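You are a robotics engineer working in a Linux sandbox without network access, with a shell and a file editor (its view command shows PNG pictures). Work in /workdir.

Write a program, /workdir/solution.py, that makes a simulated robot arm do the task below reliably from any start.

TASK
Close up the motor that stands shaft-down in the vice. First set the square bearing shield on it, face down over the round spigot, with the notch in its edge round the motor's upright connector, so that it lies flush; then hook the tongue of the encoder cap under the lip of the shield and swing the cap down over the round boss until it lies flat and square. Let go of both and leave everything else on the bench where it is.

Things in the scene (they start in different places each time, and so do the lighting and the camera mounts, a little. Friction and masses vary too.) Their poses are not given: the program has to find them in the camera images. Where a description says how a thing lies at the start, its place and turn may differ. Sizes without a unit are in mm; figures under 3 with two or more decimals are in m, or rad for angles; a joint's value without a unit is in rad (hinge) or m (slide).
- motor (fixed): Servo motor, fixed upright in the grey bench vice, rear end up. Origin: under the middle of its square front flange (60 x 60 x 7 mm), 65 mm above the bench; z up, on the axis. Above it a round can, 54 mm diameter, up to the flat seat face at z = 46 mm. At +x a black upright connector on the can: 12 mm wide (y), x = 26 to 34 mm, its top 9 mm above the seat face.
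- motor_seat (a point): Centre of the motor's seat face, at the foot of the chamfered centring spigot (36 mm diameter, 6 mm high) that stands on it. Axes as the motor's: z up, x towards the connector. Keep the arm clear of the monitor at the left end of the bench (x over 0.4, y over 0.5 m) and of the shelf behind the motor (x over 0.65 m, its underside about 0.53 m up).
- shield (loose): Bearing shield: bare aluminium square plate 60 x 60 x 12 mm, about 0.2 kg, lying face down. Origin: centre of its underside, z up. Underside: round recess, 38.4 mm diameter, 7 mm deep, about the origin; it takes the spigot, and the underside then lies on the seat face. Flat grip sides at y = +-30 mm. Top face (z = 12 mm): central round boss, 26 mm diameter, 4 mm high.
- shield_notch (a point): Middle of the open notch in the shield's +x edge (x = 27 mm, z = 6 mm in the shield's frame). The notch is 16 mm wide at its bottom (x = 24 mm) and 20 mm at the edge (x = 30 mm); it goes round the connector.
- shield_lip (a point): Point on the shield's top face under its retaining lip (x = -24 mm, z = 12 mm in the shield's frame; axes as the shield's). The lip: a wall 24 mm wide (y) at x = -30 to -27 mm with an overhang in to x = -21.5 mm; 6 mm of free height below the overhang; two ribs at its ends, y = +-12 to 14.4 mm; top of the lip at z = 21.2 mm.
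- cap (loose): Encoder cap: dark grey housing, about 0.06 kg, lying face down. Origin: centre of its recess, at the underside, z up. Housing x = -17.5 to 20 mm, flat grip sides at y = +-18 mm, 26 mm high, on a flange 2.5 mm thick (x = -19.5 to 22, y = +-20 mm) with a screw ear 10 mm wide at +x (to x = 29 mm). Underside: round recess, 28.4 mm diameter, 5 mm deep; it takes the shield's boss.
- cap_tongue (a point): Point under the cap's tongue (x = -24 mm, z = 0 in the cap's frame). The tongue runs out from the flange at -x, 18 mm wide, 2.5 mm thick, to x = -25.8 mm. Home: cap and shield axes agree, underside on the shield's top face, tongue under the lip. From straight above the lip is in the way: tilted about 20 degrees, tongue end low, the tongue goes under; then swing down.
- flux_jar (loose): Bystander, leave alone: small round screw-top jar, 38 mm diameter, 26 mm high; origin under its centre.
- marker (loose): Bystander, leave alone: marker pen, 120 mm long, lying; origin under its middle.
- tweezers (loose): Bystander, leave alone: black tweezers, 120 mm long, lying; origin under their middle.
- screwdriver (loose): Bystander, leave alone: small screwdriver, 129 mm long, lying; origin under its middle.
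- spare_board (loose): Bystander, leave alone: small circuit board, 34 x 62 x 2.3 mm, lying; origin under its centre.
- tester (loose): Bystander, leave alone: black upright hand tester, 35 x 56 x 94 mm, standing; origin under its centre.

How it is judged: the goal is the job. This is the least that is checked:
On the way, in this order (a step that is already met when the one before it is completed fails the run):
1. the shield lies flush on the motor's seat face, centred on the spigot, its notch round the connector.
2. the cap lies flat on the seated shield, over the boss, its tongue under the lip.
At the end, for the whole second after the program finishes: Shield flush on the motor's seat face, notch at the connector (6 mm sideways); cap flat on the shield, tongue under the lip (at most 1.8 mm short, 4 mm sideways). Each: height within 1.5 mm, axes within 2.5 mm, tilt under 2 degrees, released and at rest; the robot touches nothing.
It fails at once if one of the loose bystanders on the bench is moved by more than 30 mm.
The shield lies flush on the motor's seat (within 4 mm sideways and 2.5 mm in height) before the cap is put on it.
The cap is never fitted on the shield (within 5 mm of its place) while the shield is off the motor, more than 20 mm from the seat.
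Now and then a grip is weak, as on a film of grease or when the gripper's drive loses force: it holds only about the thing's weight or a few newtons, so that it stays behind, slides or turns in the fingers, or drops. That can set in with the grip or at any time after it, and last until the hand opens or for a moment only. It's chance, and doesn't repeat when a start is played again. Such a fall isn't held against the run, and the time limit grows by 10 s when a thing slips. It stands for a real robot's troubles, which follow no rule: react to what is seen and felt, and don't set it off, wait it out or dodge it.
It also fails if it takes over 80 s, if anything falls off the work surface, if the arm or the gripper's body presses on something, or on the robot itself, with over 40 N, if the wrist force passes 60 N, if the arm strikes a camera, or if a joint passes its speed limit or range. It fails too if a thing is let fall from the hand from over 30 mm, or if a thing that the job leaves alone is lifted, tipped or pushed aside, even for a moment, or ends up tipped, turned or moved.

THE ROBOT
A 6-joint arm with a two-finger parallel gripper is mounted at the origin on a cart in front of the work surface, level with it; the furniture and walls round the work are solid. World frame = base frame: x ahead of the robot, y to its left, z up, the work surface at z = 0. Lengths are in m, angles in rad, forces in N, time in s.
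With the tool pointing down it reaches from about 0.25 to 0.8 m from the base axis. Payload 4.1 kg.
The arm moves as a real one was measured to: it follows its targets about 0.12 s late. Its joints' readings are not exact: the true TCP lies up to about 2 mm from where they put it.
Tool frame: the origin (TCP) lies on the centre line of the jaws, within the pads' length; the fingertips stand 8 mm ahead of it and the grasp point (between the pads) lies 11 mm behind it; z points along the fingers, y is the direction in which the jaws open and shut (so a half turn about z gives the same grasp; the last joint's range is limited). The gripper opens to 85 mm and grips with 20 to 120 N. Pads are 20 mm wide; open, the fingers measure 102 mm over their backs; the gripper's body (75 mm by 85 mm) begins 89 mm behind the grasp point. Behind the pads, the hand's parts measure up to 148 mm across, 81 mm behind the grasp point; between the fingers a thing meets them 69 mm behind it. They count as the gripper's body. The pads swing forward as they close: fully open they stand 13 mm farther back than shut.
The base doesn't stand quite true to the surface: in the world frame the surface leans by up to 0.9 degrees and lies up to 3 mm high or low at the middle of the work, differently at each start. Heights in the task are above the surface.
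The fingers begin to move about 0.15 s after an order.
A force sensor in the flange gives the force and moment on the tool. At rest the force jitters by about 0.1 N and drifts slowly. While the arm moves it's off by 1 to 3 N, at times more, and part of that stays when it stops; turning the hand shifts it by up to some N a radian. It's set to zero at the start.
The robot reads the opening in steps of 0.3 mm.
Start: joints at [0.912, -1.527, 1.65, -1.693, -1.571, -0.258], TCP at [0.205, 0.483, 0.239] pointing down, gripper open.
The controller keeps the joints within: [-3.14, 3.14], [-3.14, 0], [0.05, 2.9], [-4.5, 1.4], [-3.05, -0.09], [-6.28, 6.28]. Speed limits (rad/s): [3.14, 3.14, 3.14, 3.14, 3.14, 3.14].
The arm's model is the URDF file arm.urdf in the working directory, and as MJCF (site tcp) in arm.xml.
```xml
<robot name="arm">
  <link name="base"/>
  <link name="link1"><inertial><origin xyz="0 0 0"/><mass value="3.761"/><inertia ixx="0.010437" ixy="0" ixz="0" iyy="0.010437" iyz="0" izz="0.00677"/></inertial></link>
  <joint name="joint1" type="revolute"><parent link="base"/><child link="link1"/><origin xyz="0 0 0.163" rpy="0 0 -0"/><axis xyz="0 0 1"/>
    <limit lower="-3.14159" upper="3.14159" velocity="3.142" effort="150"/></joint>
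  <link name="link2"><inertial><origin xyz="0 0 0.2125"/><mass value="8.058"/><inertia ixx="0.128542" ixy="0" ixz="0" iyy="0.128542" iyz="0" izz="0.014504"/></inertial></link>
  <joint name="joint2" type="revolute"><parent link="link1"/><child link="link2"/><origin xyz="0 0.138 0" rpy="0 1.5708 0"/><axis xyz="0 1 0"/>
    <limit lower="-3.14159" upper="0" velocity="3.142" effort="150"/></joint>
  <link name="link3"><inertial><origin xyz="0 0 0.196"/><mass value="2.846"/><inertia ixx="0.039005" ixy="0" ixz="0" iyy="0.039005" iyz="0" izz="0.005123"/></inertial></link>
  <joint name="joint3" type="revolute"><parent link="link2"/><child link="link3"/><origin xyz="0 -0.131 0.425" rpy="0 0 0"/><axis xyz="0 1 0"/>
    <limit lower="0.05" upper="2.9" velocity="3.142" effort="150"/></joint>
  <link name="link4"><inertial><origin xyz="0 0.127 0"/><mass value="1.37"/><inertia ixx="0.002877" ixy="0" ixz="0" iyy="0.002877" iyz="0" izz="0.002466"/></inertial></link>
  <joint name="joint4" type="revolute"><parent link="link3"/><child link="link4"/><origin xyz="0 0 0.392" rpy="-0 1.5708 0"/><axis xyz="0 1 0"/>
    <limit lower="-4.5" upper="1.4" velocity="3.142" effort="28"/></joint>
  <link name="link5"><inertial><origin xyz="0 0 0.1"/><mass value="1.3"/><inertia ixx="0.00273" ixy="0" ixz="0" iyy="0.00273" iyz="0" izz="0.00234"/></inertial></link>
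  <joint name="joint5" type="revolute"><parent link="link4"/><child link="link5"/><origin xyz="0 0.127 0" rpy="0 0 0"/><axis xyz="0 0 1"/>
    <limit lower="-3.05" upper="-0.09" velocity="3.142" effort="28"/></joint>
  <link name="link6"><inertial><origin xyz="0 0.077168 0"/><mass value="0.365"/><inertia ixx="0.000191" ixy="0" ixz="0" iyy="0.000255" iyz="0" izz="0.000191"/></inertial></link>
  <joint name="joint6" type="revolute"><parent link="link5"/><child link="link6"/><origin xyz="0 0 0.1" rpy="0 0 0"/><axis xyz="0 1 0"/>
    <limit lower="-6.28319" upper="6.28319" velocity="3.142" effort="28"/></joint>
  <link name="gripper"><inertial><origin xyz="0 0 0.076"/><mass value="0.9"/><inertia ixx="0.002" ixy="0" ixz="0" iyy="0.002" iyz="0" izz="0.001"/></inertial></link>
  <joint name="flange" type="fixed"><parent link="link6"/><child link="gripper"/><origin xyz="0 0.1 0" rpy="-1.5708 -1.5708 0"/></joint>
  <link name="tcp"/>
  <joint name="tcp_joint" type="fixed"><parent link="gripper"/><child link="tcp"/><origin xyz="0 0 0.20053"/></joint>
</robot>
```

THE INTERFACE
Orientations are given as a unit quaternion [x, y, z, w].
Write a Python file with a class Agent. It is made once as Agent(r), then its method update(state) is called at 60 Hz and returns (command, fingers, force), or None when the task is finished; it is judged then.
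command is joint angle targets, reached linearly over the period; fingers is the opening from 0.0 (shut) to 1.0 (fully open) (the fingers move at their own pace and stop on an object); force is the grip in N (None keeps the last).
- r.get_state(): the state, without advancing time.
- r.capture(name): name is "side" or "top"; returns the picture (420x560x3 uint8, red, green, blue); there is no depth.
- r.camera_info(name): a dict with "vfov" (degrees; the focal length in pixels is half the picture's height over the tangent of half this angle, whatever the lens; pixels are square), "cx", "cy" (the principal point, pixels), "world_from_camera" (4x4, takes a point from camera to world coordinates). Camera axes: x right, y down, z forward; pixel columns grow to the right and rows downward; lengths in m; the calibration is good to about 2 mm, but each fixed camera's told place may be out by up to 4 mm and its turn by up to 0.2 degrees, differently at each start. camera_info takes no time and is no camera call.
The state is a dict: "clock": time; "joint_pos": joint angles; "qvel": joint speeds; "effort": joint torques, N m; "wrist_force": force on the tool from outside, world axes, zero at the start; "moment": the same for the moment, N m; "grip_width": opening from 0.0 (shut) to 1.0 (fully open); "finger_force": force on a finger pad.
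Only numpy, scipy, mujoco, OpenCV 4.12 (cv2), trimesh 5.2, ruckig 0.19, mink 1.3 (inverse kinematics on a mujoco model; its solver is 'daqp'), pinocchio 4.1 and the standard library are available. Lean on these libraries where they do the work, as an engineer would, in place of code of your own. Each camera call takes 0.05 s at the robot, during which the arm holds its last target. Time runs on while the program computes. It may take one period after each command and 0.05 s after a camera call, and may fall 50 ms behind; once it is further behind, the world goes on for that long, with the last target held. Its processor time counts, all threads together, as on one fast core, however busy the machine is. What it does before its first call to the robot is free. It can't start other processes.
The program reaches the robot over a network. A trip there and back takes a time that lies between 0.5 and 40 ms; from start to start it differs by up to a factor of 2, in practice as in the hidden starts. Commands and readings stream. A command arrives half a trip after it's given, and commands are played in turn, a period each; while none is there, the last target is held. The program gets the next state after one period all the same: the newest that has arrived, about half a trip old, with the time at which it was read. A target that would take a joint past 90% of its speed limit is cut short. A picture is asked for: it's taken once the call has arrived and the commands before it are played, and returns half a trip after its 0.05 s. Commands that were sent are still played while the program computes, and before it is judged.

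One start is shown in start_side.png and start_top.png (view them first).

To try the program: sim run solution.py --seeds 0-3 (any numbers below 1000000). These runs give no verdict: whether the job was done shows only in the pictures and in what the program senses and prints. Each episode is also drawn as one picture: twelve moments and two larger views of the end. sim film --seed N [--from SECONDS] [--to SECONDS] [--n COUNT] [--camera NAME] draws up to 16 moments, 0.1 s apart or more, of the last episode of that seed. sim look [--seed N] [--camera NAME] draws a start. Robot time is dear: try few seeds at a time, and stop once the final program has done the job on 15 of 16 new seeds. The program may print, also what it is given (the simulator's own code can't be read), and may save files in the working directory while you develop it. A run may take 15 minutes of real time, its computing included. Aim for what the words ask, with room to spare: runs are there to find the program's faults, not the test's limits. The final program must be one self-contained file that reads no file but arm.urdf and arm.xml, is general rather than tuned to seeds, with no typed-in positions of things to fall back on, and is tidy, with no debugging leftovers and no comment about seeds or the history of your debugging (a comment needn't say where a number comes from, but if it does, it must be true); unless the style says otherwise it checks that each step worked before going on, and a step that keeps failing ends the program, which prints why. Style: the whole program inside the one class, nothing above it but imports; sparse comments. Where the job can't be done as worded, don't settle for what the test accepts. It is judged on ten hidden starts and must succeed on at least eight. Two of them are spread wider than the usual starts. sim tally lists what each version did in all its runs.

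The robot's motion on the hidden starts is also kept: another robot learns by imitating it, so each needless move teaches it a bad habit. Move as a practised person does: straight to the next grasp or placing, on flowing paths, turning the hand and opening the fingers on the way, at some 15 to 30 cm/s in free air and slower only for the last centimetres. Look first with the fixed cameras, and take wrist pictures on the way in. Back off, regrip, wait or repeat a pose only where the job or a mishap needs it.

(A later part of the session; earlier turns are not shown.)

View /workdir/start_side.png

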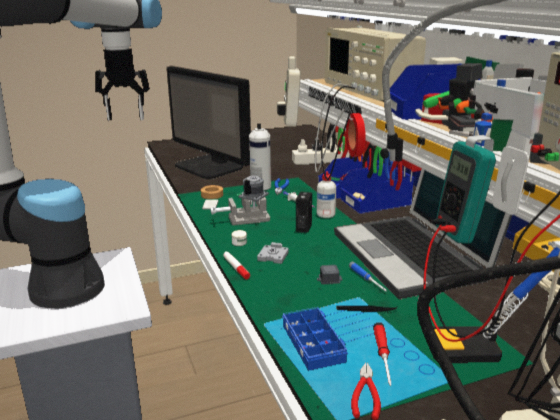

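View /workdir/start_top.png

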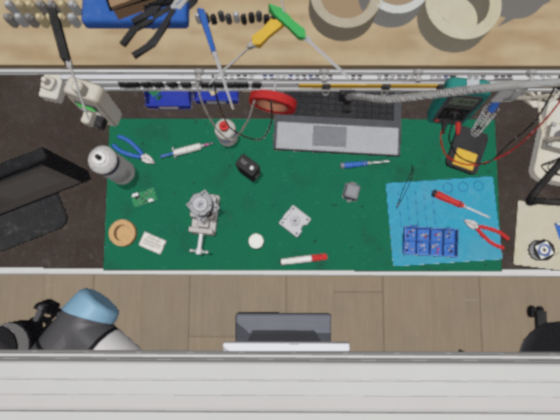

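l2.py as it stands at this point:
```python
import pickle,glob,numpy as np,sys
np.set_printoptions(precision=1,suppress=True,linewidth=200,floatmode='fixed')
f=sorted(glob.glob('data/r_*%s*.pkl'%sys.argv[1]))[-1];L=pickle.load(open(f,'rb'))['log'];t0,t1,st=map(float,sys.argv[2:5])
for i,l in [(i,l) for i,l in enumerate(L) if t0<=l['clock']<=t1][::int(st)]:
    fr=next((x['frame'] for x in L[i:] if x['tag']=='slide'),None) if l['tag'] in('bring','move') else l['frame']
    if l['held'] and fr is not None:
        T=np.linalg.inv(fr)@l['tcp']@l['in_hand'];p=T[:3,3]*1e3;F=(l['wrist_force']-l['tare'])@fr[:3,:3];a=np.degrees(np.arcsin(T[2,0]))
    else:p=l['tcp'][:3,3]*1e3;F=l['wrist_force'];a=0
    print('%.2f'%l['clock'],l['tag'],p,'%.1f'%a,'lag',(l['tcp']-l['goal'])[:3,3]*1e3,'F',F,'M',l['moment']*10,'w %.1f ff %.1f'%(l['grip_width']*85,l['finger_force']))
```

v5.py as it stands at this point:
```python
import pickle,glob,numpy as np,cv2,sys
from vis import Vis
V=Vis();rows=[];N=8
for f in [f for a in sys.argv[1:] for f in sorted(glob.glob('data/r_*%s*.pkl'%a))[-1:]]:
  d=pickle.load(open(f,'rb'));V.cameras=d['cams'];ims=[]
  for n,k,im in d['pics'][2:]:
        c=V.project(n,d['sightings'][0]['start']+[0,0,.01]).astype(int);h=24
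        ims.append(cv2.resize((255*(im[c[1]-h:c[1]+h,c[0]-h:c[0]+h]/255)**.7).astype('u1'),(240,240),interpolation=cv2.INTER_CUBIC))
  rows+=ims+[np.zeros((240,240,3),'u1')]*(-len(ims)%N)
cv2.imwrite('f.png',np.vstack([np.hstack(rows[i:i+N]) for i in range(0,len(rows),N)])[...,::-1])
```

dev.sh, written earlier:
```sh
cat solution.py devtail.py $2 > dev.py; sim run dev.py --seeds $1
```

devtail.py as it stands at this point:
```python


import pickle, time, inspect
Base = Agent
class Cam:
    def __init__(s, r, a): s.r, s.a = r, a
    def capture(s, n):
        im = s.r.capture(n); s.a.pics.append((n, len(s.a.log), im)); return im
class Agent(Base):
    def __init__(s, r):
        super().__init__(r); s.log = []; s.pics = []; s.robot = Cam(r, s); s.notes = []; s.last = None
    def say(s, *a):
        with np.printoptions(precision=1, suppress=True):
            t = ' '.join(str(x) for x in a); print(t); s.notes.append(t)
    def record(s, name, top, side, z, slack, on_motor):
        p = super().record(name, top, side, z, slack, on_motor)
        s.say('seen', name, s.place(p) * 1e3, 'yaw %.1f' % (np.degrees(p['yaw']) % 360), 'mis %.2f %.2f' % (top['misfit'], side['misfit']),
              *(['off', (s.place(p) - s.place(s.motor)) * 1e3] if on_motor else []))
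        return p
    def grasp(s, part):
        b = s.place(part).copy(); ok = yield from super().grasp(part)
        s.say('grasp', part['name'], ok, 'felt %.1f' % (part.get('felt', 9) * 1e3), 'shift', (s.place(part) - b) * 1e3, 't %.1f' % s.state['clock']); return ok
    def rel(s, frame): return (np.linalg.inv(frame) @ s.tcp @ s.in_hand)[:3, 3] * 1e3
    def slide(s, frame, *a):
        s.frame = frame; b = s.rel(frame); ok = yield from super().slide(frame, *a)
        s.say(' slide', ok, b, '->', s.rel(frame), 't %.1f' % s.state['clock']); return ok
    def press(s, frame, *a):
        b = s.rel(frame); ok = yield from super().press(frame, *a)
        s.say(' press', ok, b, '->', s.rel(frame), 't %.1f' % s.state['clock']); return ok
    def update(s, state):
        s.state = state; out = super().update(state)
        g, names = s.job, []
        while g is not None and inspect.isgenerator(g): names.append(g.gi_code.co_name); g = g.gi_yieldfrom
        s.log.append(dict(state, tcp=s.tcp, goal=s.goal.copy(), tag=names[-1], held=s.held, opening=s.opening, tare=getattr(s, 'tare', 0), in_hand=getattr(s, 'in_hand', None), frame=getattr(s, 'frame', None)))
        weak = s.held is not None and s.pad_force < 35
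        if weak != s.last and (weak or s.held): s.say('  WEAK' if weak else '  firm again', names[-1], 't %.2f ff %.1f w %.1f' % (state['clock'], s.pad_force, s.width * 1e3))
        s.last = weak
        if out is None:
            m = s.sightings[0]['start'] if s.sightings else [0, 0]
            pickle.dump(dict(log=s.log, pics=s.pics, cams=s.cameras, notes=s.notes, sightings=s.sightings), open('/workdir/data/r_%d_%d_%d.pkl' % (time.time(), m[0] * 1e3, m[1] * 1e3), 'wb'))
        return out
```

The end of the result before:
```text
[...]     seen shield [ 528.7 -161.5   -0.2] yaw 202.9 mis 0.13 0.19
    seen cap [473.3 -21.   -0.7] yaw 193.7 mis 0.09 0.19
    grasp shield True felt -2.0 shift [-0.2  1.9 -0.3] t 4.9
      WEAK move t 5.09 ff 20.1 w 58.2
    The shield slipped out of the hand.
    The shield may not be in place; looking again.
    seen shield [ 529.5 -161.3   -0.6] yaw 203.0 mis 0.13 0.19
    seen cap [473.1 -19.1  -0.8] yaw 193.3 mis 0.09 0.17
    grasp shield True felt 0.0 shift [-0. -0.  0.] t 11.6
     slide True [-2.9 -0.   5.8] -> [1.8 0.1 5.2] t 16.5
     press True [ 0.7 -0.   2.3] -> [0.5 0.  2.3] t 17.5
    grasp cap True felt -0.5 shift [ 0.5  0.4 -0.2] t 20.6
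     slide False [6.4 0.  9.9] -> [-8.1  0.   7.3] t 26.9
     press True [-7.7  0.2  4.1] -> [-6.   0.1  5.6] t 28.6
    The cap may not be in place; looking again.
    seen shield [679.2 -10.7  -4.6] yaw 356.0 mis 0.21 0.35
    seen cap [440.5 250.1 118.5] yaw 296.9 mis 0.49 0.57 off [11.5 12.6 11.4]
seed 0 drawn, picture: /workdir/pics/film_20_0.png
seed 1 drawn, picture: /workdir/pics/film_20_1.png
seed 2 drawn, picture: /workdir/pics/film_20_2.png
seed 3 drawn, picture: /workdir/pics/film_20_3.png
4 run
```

```bash
cd /workdir; ls data/r_*; sim film --seed 2 --from 17.5 --to 22.5 --n 8 --camera side; python l2.py _551_ 18.2 21.5 5
```

```text
data/r_1799217896_551_284.pkl
data/r_1799217920_497_218.pkl
data/r_1799218076_551_284.pkl
picture: /workdir/pics/part_0_2.png
18.21 slide [5.7 0.1 9.6] 19.9 lag [-0.6 -0.7  0.9] F [-0.3  0.0  4.8] M [ 2.3 -2.3 -0.1] w 32.5 ff 55.2
18.29 slide [5.1 0.1 9.4] 19.9 lag [-0.6 -0.7  0.8] F [-0.2  0.4  4.6] M [ 2.1 -2.1  0.1] w 32.5 ff 55.2
18.38 slide [4.5 0.1 9.2] 19.9 lag [-0.6 -0.8  0.8] F [-0.1  0.4  4.7] M [ 2.0 -1.9 -0.1] w 32.5 ff 55.2
18.46 slide [3.8 0.1 9.0] 19.9 lag [-0.7 -0.8  0.8] F [0.4 0.2 4.3] M [ 1.8 -2.1  0.0] w 32.5 ff 55.2
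18.54 slide [3.2 0.1 8.8] 19.9 lag [-0.7 -0.8  0.8] F [ 0.1 -0.0  3.9] M [ 1.8 -1.8 -0.1] w 32.5 ff 55.1
18.62 slide [2.6 0.1 8.6] 19.9 lag [-0.7 -0.8  0.8] F [0.3 0.3 3.1] M [ 1.7 -1.9 -0.0] w 32.5 ff 55.1
18.71 slide [1.9 0.1 8.4] 20.0 lag [-0.7 -0.8  0.8] F [0.7 0.6 3.6] M [ 0.9 -0.9  0.0] w 32.5 ff 55.1
18.79 slide [1.3 0.1 8.2] 20.0 lag [-0.7 -0.8  0.8] F [1.4 0.1 4.6] M [-0.8  1.2  0.1] w 32.5 ff 55.1
18.88 slide [0.6 0.2 8.1] 20.0 lag [-0.6 -0.8  0.8] F [2.1 0.2 6.3] M [-1.9  2.5  0.1] w 32.5 ff 55.2
18.96 slide [-0.0  0.2  8.0] 19.9 lag [-0.5 -0.7  0.8] F [2.0 0.7 7.0] M [-2.4  2.9 -0.2] w 32.5 ff 55.3
19.04 slide [-0.6  0.2  8.0] 19.9 lag [-0.4 -0.6  0.7] F [2.5 0.6 7.3] M [-2.8  3.0  0.0] w 32.5 ff 55.4
19.12 slide [-1.1  0.2  8.0] 19.9 lag [-0.3 -0.6  0.7] F [2.9 0.4 7.2] M [-2.7  3.0  0.0] w 32.5 ff 55.4
19.21 slide [-1.5  0.2  8.0] 19.9 lag [-0.2 -0.5  0.7] F [2.3 0.3 7.4] M [-2.9  2.9  0.0] w 32.5 ff 55.4
19.29 slide [-1.9  0.2  8.0] 19.9 lag [-0.2 -0.5  0.6] F [2.3 0.5 7.1] M [-3.6  3.8 -0.2] w 32.5 ff 55.4
19.38 slide [-2.3  0.2  8.0] 19.9 lag [-0.2 -0.4  0.6] F [2.5 0.6 7.0] M [-3.4  3.4 -0.2] w 32.5 ff 55.4
19.46 slide [-2.6  0.2  8.0] 19.9 lag [-0.2 -0.4  0.6] F [2.2 0.8 6.7] M [-3.4  3.2  0.1] w 32.5 ff 55.4
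19.54 slide [-2.9  0.2  8.0] 19.9 lag [-0.2 -0.4  0.6] F [2.8 0.8 6.4] M [-3.2  3.2 -0.1] w 32.5 ff 55.4
19.62 slide [-3.1  0.2  8.0] 20.0 lag [-0.2 -0.4  0.5] F [2.6 0.5 6.2] M [-3.3  3.2 -0.1] w 32.5 ff 55.4
19.71 slide [-3.4  0.2  8.0] 19.9 lag [-0.2 -0.4  0.6] F [3.0 0.4 6.3] M [-3.7  4.0 -0.0] w 32.5 ff 55.4
19.79 slide [-3.7  0.2  8.0] 20.0 lag [-0.2 -0.4  0.5] F [3.4 0.5 6.0] M [-5.3  5.3 -0.1] w 32.5 ff 55.4
19.88 slide [-3.9  0.2  8.0] 20.0 lag [-0.2 -0.5  0.5] F [3.6 0.6 6.2] M [-6.4  6.3  0.0] w 32.5 ff 55.4
19.96 slide [-4.1  0.2  8.0] 20.0 lag [-0.2 -0.5  0.5] F [4.3 0.3 6.5] M [-7.4  7.4  0.1] w 32.5 ff 55.4
20.04 slide [-4.3  0.2  8.0] 20.0 lag [-0.2 -0.5  0.5] F [5.3 0.4 6.7] M [-8.9  8.8  0.0] w 32.5 ff 55.4
20.12 swing [-4.4  0.2  8.0] 20.0 lag [-0.0 -0.3  0.4] F [5.6 0.3 6.7] M [-10.2  10.0   0.2] w 32.5 ff 55.4
20.21 swing [-4.5  0.3  8.0] 20.0 lag [0.5 0.1 0.6] F [5.5 0.5 6.4] M [-10.5  10.4   0.2] w 32.5 ff 55.4
20.29 swing [-4.4  0.3  7.9] 19.7 lag [1.0 0.5 0.8] F [4.6 0.6 5.0] M [-9.9  8.5  0.1] w 32.5 ff 55.3
20.38 swing [-4.2  0.3  7.6] 18.9 lag [1.3 0.9 1.1] F [3.2 1.0 4.4] M [-6.7  4.4 -0.0] w 32.5 ff 55.2
20.46 swing [-3.9  0.2  7.1] 17.7 lag [1.5 1.1 1.5] F [1.2 1.2 2.8] M [-3.4  1.2 -0.0] w 32.5 ff 55.1
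20.54 swing [-3.5  0.2  6.4] 16.0 lag [1.6 1.2 1.8] F [1.4 0.9 4.6] M [-4.1  1.3 -0.1] w 32.5 ff 55.1
20.62 swing [-3.1  0.3  5.6] 14.1 lag [1.8 1.3 2.0] F [2.9 1.3 3.8] M [-3.4  1.2 -0.1] w 32.5 ff 55.2
20.71 swing [-2.8  0.3  4.7] 12.0 lag [1.8 1.3 2.2] F [0.6 0.9 3.8] M [-1.4 -1.1 -0.2] w 32.5 ff 55.1
20.79 swing [-2.5  0.3  3.7] 9.7 lag [1.7 1.3 2.2] F [0.0 0.1 3.8] M [ 1.1 -2.3 -0.2] w 32.5 ff 55.1
20.88 swing [-2.2  0.2  2.8] 7.5 lag [1.6 1.2 2.2] F [1.5 0.5 2.7] M [ 1.5 -2.1  0.0] w 32.5 ff 55.1
20.96 swing [-1.9  0.2  1.8] 5.4 lag [1.4 1.0 2.1] F [0.4 0.2 2.9] M [ 1.8 -2.1 -0.0] w 32.5 ff 55.1
21.04 swing [-1.7  0.2  1.0] 3.5 lag [1.2 0.8 1.9] F [0.9 0.1 3.9] M [ 2.0 -2.2 -0.2] w 32.5 ff 55.1
21.12 swing [-1.6  0.2  0.3] 1.9 lag [0.9 0.6 1.5] F [ 0.2 -0.0  4.0] M [ 2.7 -2.4 -0.2] w 32.5 ff 55.2
21.21 press [-1.5  0.2 -0.1] 0.8 lag [0.6 0.4 1.2] F [0.4 0.2 4.6] M [ 3.7 -2.6 -0.2] w 32.5 ff 55.3
21.29 press [-1.5  0.2 -0.2] 0.2 lag [0.5 0.2 1.1] F [-0.1 -0.1  6.2] M [ 4.9 -2.7  0.0] w 32.5 ff 55.4
21.38 press [-1.6  0.3 -0.2] -0.1 lag [0.6 0.3 1.2] F [ 1.5 -0.2  8.2] M [ 4.3 -0.5  0.3] w 32.5 ff 55.6
21.46 release [555.8 279.8 138.7] 0.0 lag [0.3 0.1 0.6] F [-3.7 -1.1  9.6] M [3.4 1.8 0.6] w 32.5 ff 55.7
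```

View /workdir/pics/part_0_2.png

```bash
cd /workdir; python - <<'E'
s=open('devtail.py').read()
s=s.replace("        if out is None:\n","        if out is None or names[-1] == 'pause':\n").replace("'/workdir/data/r_%d_%d_%d.pkl' % (time.time(),","'/workdir/data/r_%d_%d_%d.pkl' % (s.t0,").replace("s.last = None","s.last = None; s.t0 = time.time()")
s=s.replace("names[-1] == 'pause':","(names[-1] == 'pause' and s.log[-2]['tag'] != 'pause'):")
open('devtail.py','w').write(s)
E
cat > extra2.py <<'E'
    def reach(s, part):
        if part['index'] > 2 and s.state['clock'] > 18: raise RuntimeError('dev stop')
        yield from super().reach(part)
E
sh dev.sh 2-2 extra2.py | tail -12; python l2.py _497_ 17.2 21.6 5; python v5.py _497_ _551_
```

View /workdir/f.png

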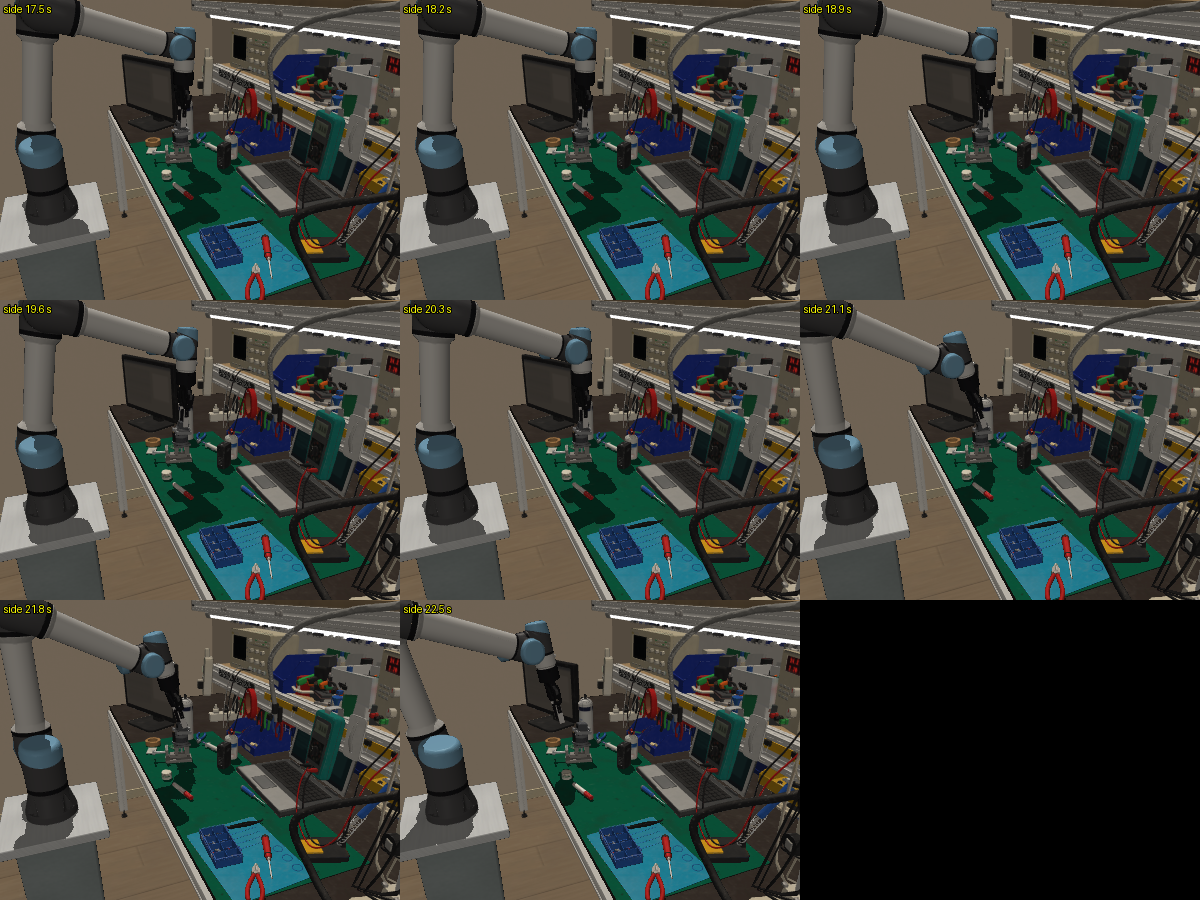

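```text
    grasp shield True felt 1.5 shift [-0.  -1.5  0.2] t 5.0
     slide True [-2.9  0.1  5.9] -> [1.4 0.4 5.2] t 9.6
     press True [0.4 0.3 2.5] -> [0.2 0.3 2.6] t 10.6
    grasp cap True felt -1.4 shift [-1.5 -0.2  0. ] t 13.7
     slide False [ 6.4 -0.   9.5] -> [-8.1 -0.   6.6] t 19.8
     press True [-7.8 -0.2  3.6] -> [-6.3 -0.1  5.1] t 21.4
    The cap may not be in place; looking again.
    seen shield [678.2  -4.9   8.9] yaw 357.6 mis 0.24 0.22
    seen cap [498.3 215.6 128.2] yaw 89.9 mis 0.64 0.36 off [ 3.8 -0.7 16.3]
    Stopped: dev stop
seed 2 drawn, picture: /workdir/pics/film_21_2.png
1 run
17.20 slide [ 4.7 -0.0  8.6] 19.9 lag [-0.9  0.0  0.7] F [-0.4 -0.2  4.3] M [ 0.2 -2.9 -0.3] w 32.2 ff 55.2
17.28 slide [ 4.0 -0.0  8.5] 19.9 lag [-0.9  0.0  0.7] F [-0.3 -0.1  4.2] M [ 0.1 -2.7 -0.2] w 32.2 ff 55.2
17.37 slide [ 3.4 -0.0  8.3] 19.9 lag [-1.0 -0.0  0.7] F [-0.4 -0.7  4.0] M [ 0.1 -2.6 -0.3] w 32.2 ff 55.2
17.45 slide [ 2.8 -0.0  8.1] 19.9 lag [-1.0  0.0  0.7] F [-0.5 -0.3  3.3] M [ 0.3 -2.6 -0.3] w 32.2 ff 55.2
17.53 slide [ 2.1 -0.0  7.8] 19.9 lag [-1.0  0.0  0.7] F [-0.6 -0.3  3.3] M [ 0.0 -2.5 -0.3] w 32.2 ff 55.2
17.62 slide [ 1.4 -0.0  7.6] 20.0 lag [-1.0 -0.0  0.7] F [-0.3  0.0  3.7] M [ 0.2 -2.4 -0.3] w 32.2 ff 55.1
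17.70 slide [ 0.8 -0.0  7.4] 20.0 lag [-1.0 -0.0  0.7] F [0.4 0.1 3.3] M [-0.0 -0.1 -0.1] w 32.2 ff 55.1
17.78 slide [ 0.2 -0.0  7.2] 20.0 lag [-0.9  0.0  0.6] F [ 1.9 -0.1  6.2] M [-0.3  3.1 -0.2] w 32.2 ff 55.2
17.87 slide [-0.4 -0.1  7.2] 19.9 lag [-0.8  0.0  0.6] F [ 1.6 -0.3  7.5] M [-0.3  4.1 -0.3] w 32.2 ff 55.3
17.95 slide [-1.0 -0.1  7.1] 19.9 lag [-0.6  0.1  0.5] F [2.2 0.1 7.8] M [-0.3  4.5 -0.3] w 32.2 ff 55.4
18.03 slide [-1.5 -0.1  7.1] 19.9 lag [-0.5  0.1  0.5] F [2.0 0.2 8.1] M [-0.3  4.4 -0.3] w 32.2 ff 55.4
18.12 slide [-1.9 -0.1  7.1] 19.9 lag [-0.5  0.1  0.4] F [ 1.5 -0.1  7.5] M [-0.1  4.2 -0.1] w 32.2 ff 55.4
18.20 slide [-2.3 -0.1  7.1] 19.9 lag [-0.5  0.0  0.4] F [ 1.8 -0.1  7.4] M [-0.2  4.2 -0.3] w 32.2 ff 55.4
18.28 slide [-2.6 -0.1  7.2] 20.0 lag [-0.5  0.1  0.4] F [ 1.8 -0.5  7.1] M [-0.3  4.4 -0.2] w 32.2 ff 55.4
18.37 slide [-2.9 -0.1  7.2] 20.0 lag [-0.5  0.1  0.4] F [ 1.7 -0.3  6.8] M [-0.3  4.2 -0.3] w 32.2 ff 55.4
18.45 slide [-3.2 -0.1  7.2] 20.0 lag [-0.5  0.0  0.4] F [ 1.7 -0.4  6.1] M [-0.1  3.9 -0.3] w 32.2 ff 55.3
18.53 slide [-3.6 -0.1  7.2] 20.0 lag [-0.5  0.0  0.4] F [ 1.7 -0.4  5.5] M [-0.1  3.8 -0.2] w 32.2 ff 55.3
18.62 slide [-3.9 -0.1  7.2] 20.0 lag [-0.5  0.0  0.4] F [ 2.1 -0.2  5.6] M [-0.3  3.9 -0.3] w 32.2 ff 55.3
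18.70 slide [-4.2 -0.1  7.2] 20.0 lag [-0.5  0.0  0.4] F [2.2 0.2 6.1] M [-0.6  5.2 -0.3] w 32.2 ff 55.3
18.78 slide [-4.5 -0.0  7.2] 20.0 lag [-0.5  0.0  0.4] F [ 2.7 -0.3  6.3] M [-0.9  7.4 -0.2] w 32.2 ff 55.3
18.87 slide [-4.7 -0.0  7.2] 20.0 lag [-0.6  0.0  0.3] F [ 3.4 -0.3  6.6] M [-0.9  9.8 -0.2] w 32.2 ff 55.3
18.95 slide [-4.9 -0.1  7.1] 20.0 lag [-0.6  0.0  0.3] F [ 3.9 -0.5  6.3] M [-1.0 11.5 -0.2] w 32.2 ff 55.4
19.03 slide [-5.1 -0.1  7.2] 20.0 lag [-0.6  0.0  0.3] F [ 4.4 -0.3  6.2] M [-0.9 12.0 -0.1] w 32.2 ff 55.3
19.12 slide [-5.3 -0.1  7.1] 20.0 lag [-0.6  0.0  0.2] F [ 4.2 -0.2  5.9] M [-0.8 11.7 -0.3] w 32.2 ff 55.3
19.20 slide [-5.5 -0.1  7.1] 20.0 lag [-0.5  0.1  0.2] F [ 4.1 -0.3  5.3] M [-0.5 10.3 -0.2] w 32.2 ff 55.3
19.28 slide [-5.8 -0.1  7.1] 20.0 lag [-0.5  0.0  0.3] F [ 3.9 -0.5  5.0] M [-0.6  9.7 -0.0] w 32.2 ff 55.3
19.37 slide [-6.1 -0.0  7.1] 20.0 lag [-0.5  0.0  0.3] F [ 1.1 -0.0  3.3] M [-0.6  1.6 -0.3] w 32.2 ff 55.1
19.45 slide [-6.4 -0.0  7.0] 20.0 lag [-0.6  0.0  0.4] F [ 1.0 -0.1  3.5] M [-0.7  2.1 -0.0] w 32.2 ff 55.1
19.53 slide [-6.7  0.0  7.0] 20.0 lag [-0.6 -0.0  0.4] F [1.0 0.0 3.6] M [-1.2  2.1 -0.2] w 32.2 ff 55.1
19.62 slide [-7.1 -0.0  6.9] 20.0 lag [-0.6 -0.0  0.4] F [1.4 0.1 3.7] M [-0.9  0.8 -0.3] w 32.2 ff 55.1
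19.70 slide [-7.5 -0.0  6.8] 20.0 lag [-0.5  0.0  0.4] F [0.8 0.0 3.7] M [-0.4  0.3 -0.4] w 32.2 ff 55.1
19.78 slide [-7.9 -0.0  6.7] 20.0 lag [-0.6  0.0  0.4] F [0.9 0.0 4.0] M [-0.4  0.6 -0.5] w 32.2 ff 55.1
19.87 swing [-8.2 -0.0  6.6] 20.0 lag [-0.3  0.0  0.4] F [ 0.7 -0.4  3.8] M [-0.4 -0.4 -0.2] w 32.2 ff 55.1
19.95 swing [-8.6 -0.0  6.5] 19.9 lag [0.4 0.0 0.6] F [-0.1 -0.2  3.6] M [-0.1 -0.4 -0.3] w 32.2 ff 55.1
20.03 swing [-8.7 -0.0  6.3] 19.6 lag [1.0 0.1 0.8] F [ 0.3 -0.3  4.1] M [ 0.4 -0.8 -0.3] w 32.2 ff 55.1
20.12 swing [-8.7 -0.0  6.0] 18.8 lag [1.5 0.0 1.1] F [-0.1 -0.4  4.2] M [ 0.3 -0.6 -0.4] w 32.2 ff 55.1
20.20 swing [-8.5 -0.0  5.4] 17.5 lag [1.8 0.1 1.4] F [-0.1 -0.9  4.3] M [ 0.4 -0.8 -0.4] w 32.2 ff 55.1
20.28 swing [-8.2 -0.0  4.7] 15.8 lag [2.0 0.1 1.6] F [-0.2 -0.1  4.0] M [ 0.3 -1.2 -0.2] w 32.2 ff 55.1
20.37 swing [-7.9 -0.0  3.9] 13.9 lag [2.2 0.1 1.8] F [-0.1 -0.1  4.2] M [ 0.3 -2.0 -0.1] w 32.2 ff 55.1
20.45 swing [-7.6 -0.0  3.1] 11.7 lag [2.2 0.1 2.0] F [-0.8 -0.2  5.3] M [ 0.2 -2.9 -0.3] w 32.2 ff 55.1
20.53 swing [-7.4 -0.0  2.2] 9.5 lag [2.2 0.1 2.0] F [-0.3 -0.0  8.7] M [-0.8 -1.6 -0.2] w 32.2 ff 55.6
20.62 swing [-7.5 -0.1  2.0] 7.2 lag [2.4 0.1 2.3] F [ 1.6 -0.0 21.3] M [-3.3  3.7 -0.4] w 32.2 ff 56.8
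20.70 swing [-7.9 -0.2  2.2] 4.9 lag [2.8 0.2 2.4] F [ 2.2 -0.0 30.2] M [-4.5  2.9 -0.3] w 32.2 ff 57.6
20.78 swing [-8.0 -0.2  2.6] 3.0 lag [2.9 0.3 2.4] F [ 2.0  0.4 31.6] M [-3.8 -2.2 -0.3] w 32.2 ff 57.8
20.87 swing [-7.9 -0.2  3.2] 1.4 lag [2.8 0.3 2.2] F [ 3.0  1.8 33.4] M [-4.1 -3.4 -0.7] w 32.2 ff 58.0
20.95 press [-7.7 -0.2  3.7] 0.3 lag [2.4 0.3 1.8] F [ 2.2  1.0 31.2] M [-3.6 -5.4 -0.6] w 32.2 ff 57.7
21.03 press [-7.3 -0.2  4.2] -0.2 lag [1.9 0.3 1.4] F [ 1.1 -0.3 25.8] M [-2.1 -6.1 -0.2] w 32.2 ff 57.2
21.12 press [-7.0 -0.2  4.5] -0.3 lag [1.5 0.2 1.2] F [ 0.1 -0.4 20.0] M [-0.1 -6.6  0.0] w 32.2 ff 56.6
21.20 press [-6.6 -0.2  4.8] -0.3 lag [1.2 0.2 1.1] F [-0.7 -0.6 14.5] M [ 0.9 -6.9  0.2] w 32.2 ff 56.2
21.28 press [-6.5 -0.1  5.0] -0.2 lag [1.0 0.2 1.0] F [-1.6 -1.0 11.2] M [ 1.8 -7.2  0.2] w 32.2 ff 55.8
21.37 press [-6.3 -0.1  5.0] -0.2 lag [0.8 0.1 1.0] F [-1.5 -0.9  9.3] M [ 1.7 -6.1  0.3] w 32.2 ff 55.7
21.45 release [500.6 216.4 148.1] 0.0 lag [0.6 0.1 0.9] F [-0.3 -0.7  8.3] M [ 1.6 -5.6  0.2] w 32.2 ff 55.6
21.53 release [500.6 216.4 148.1] 0.0 lag [0.3 0.1 0.4] F [-0.0 -0.5  7.5] M [ 1.6 -4.8  0.2] w 32.2 ff 55.6
```

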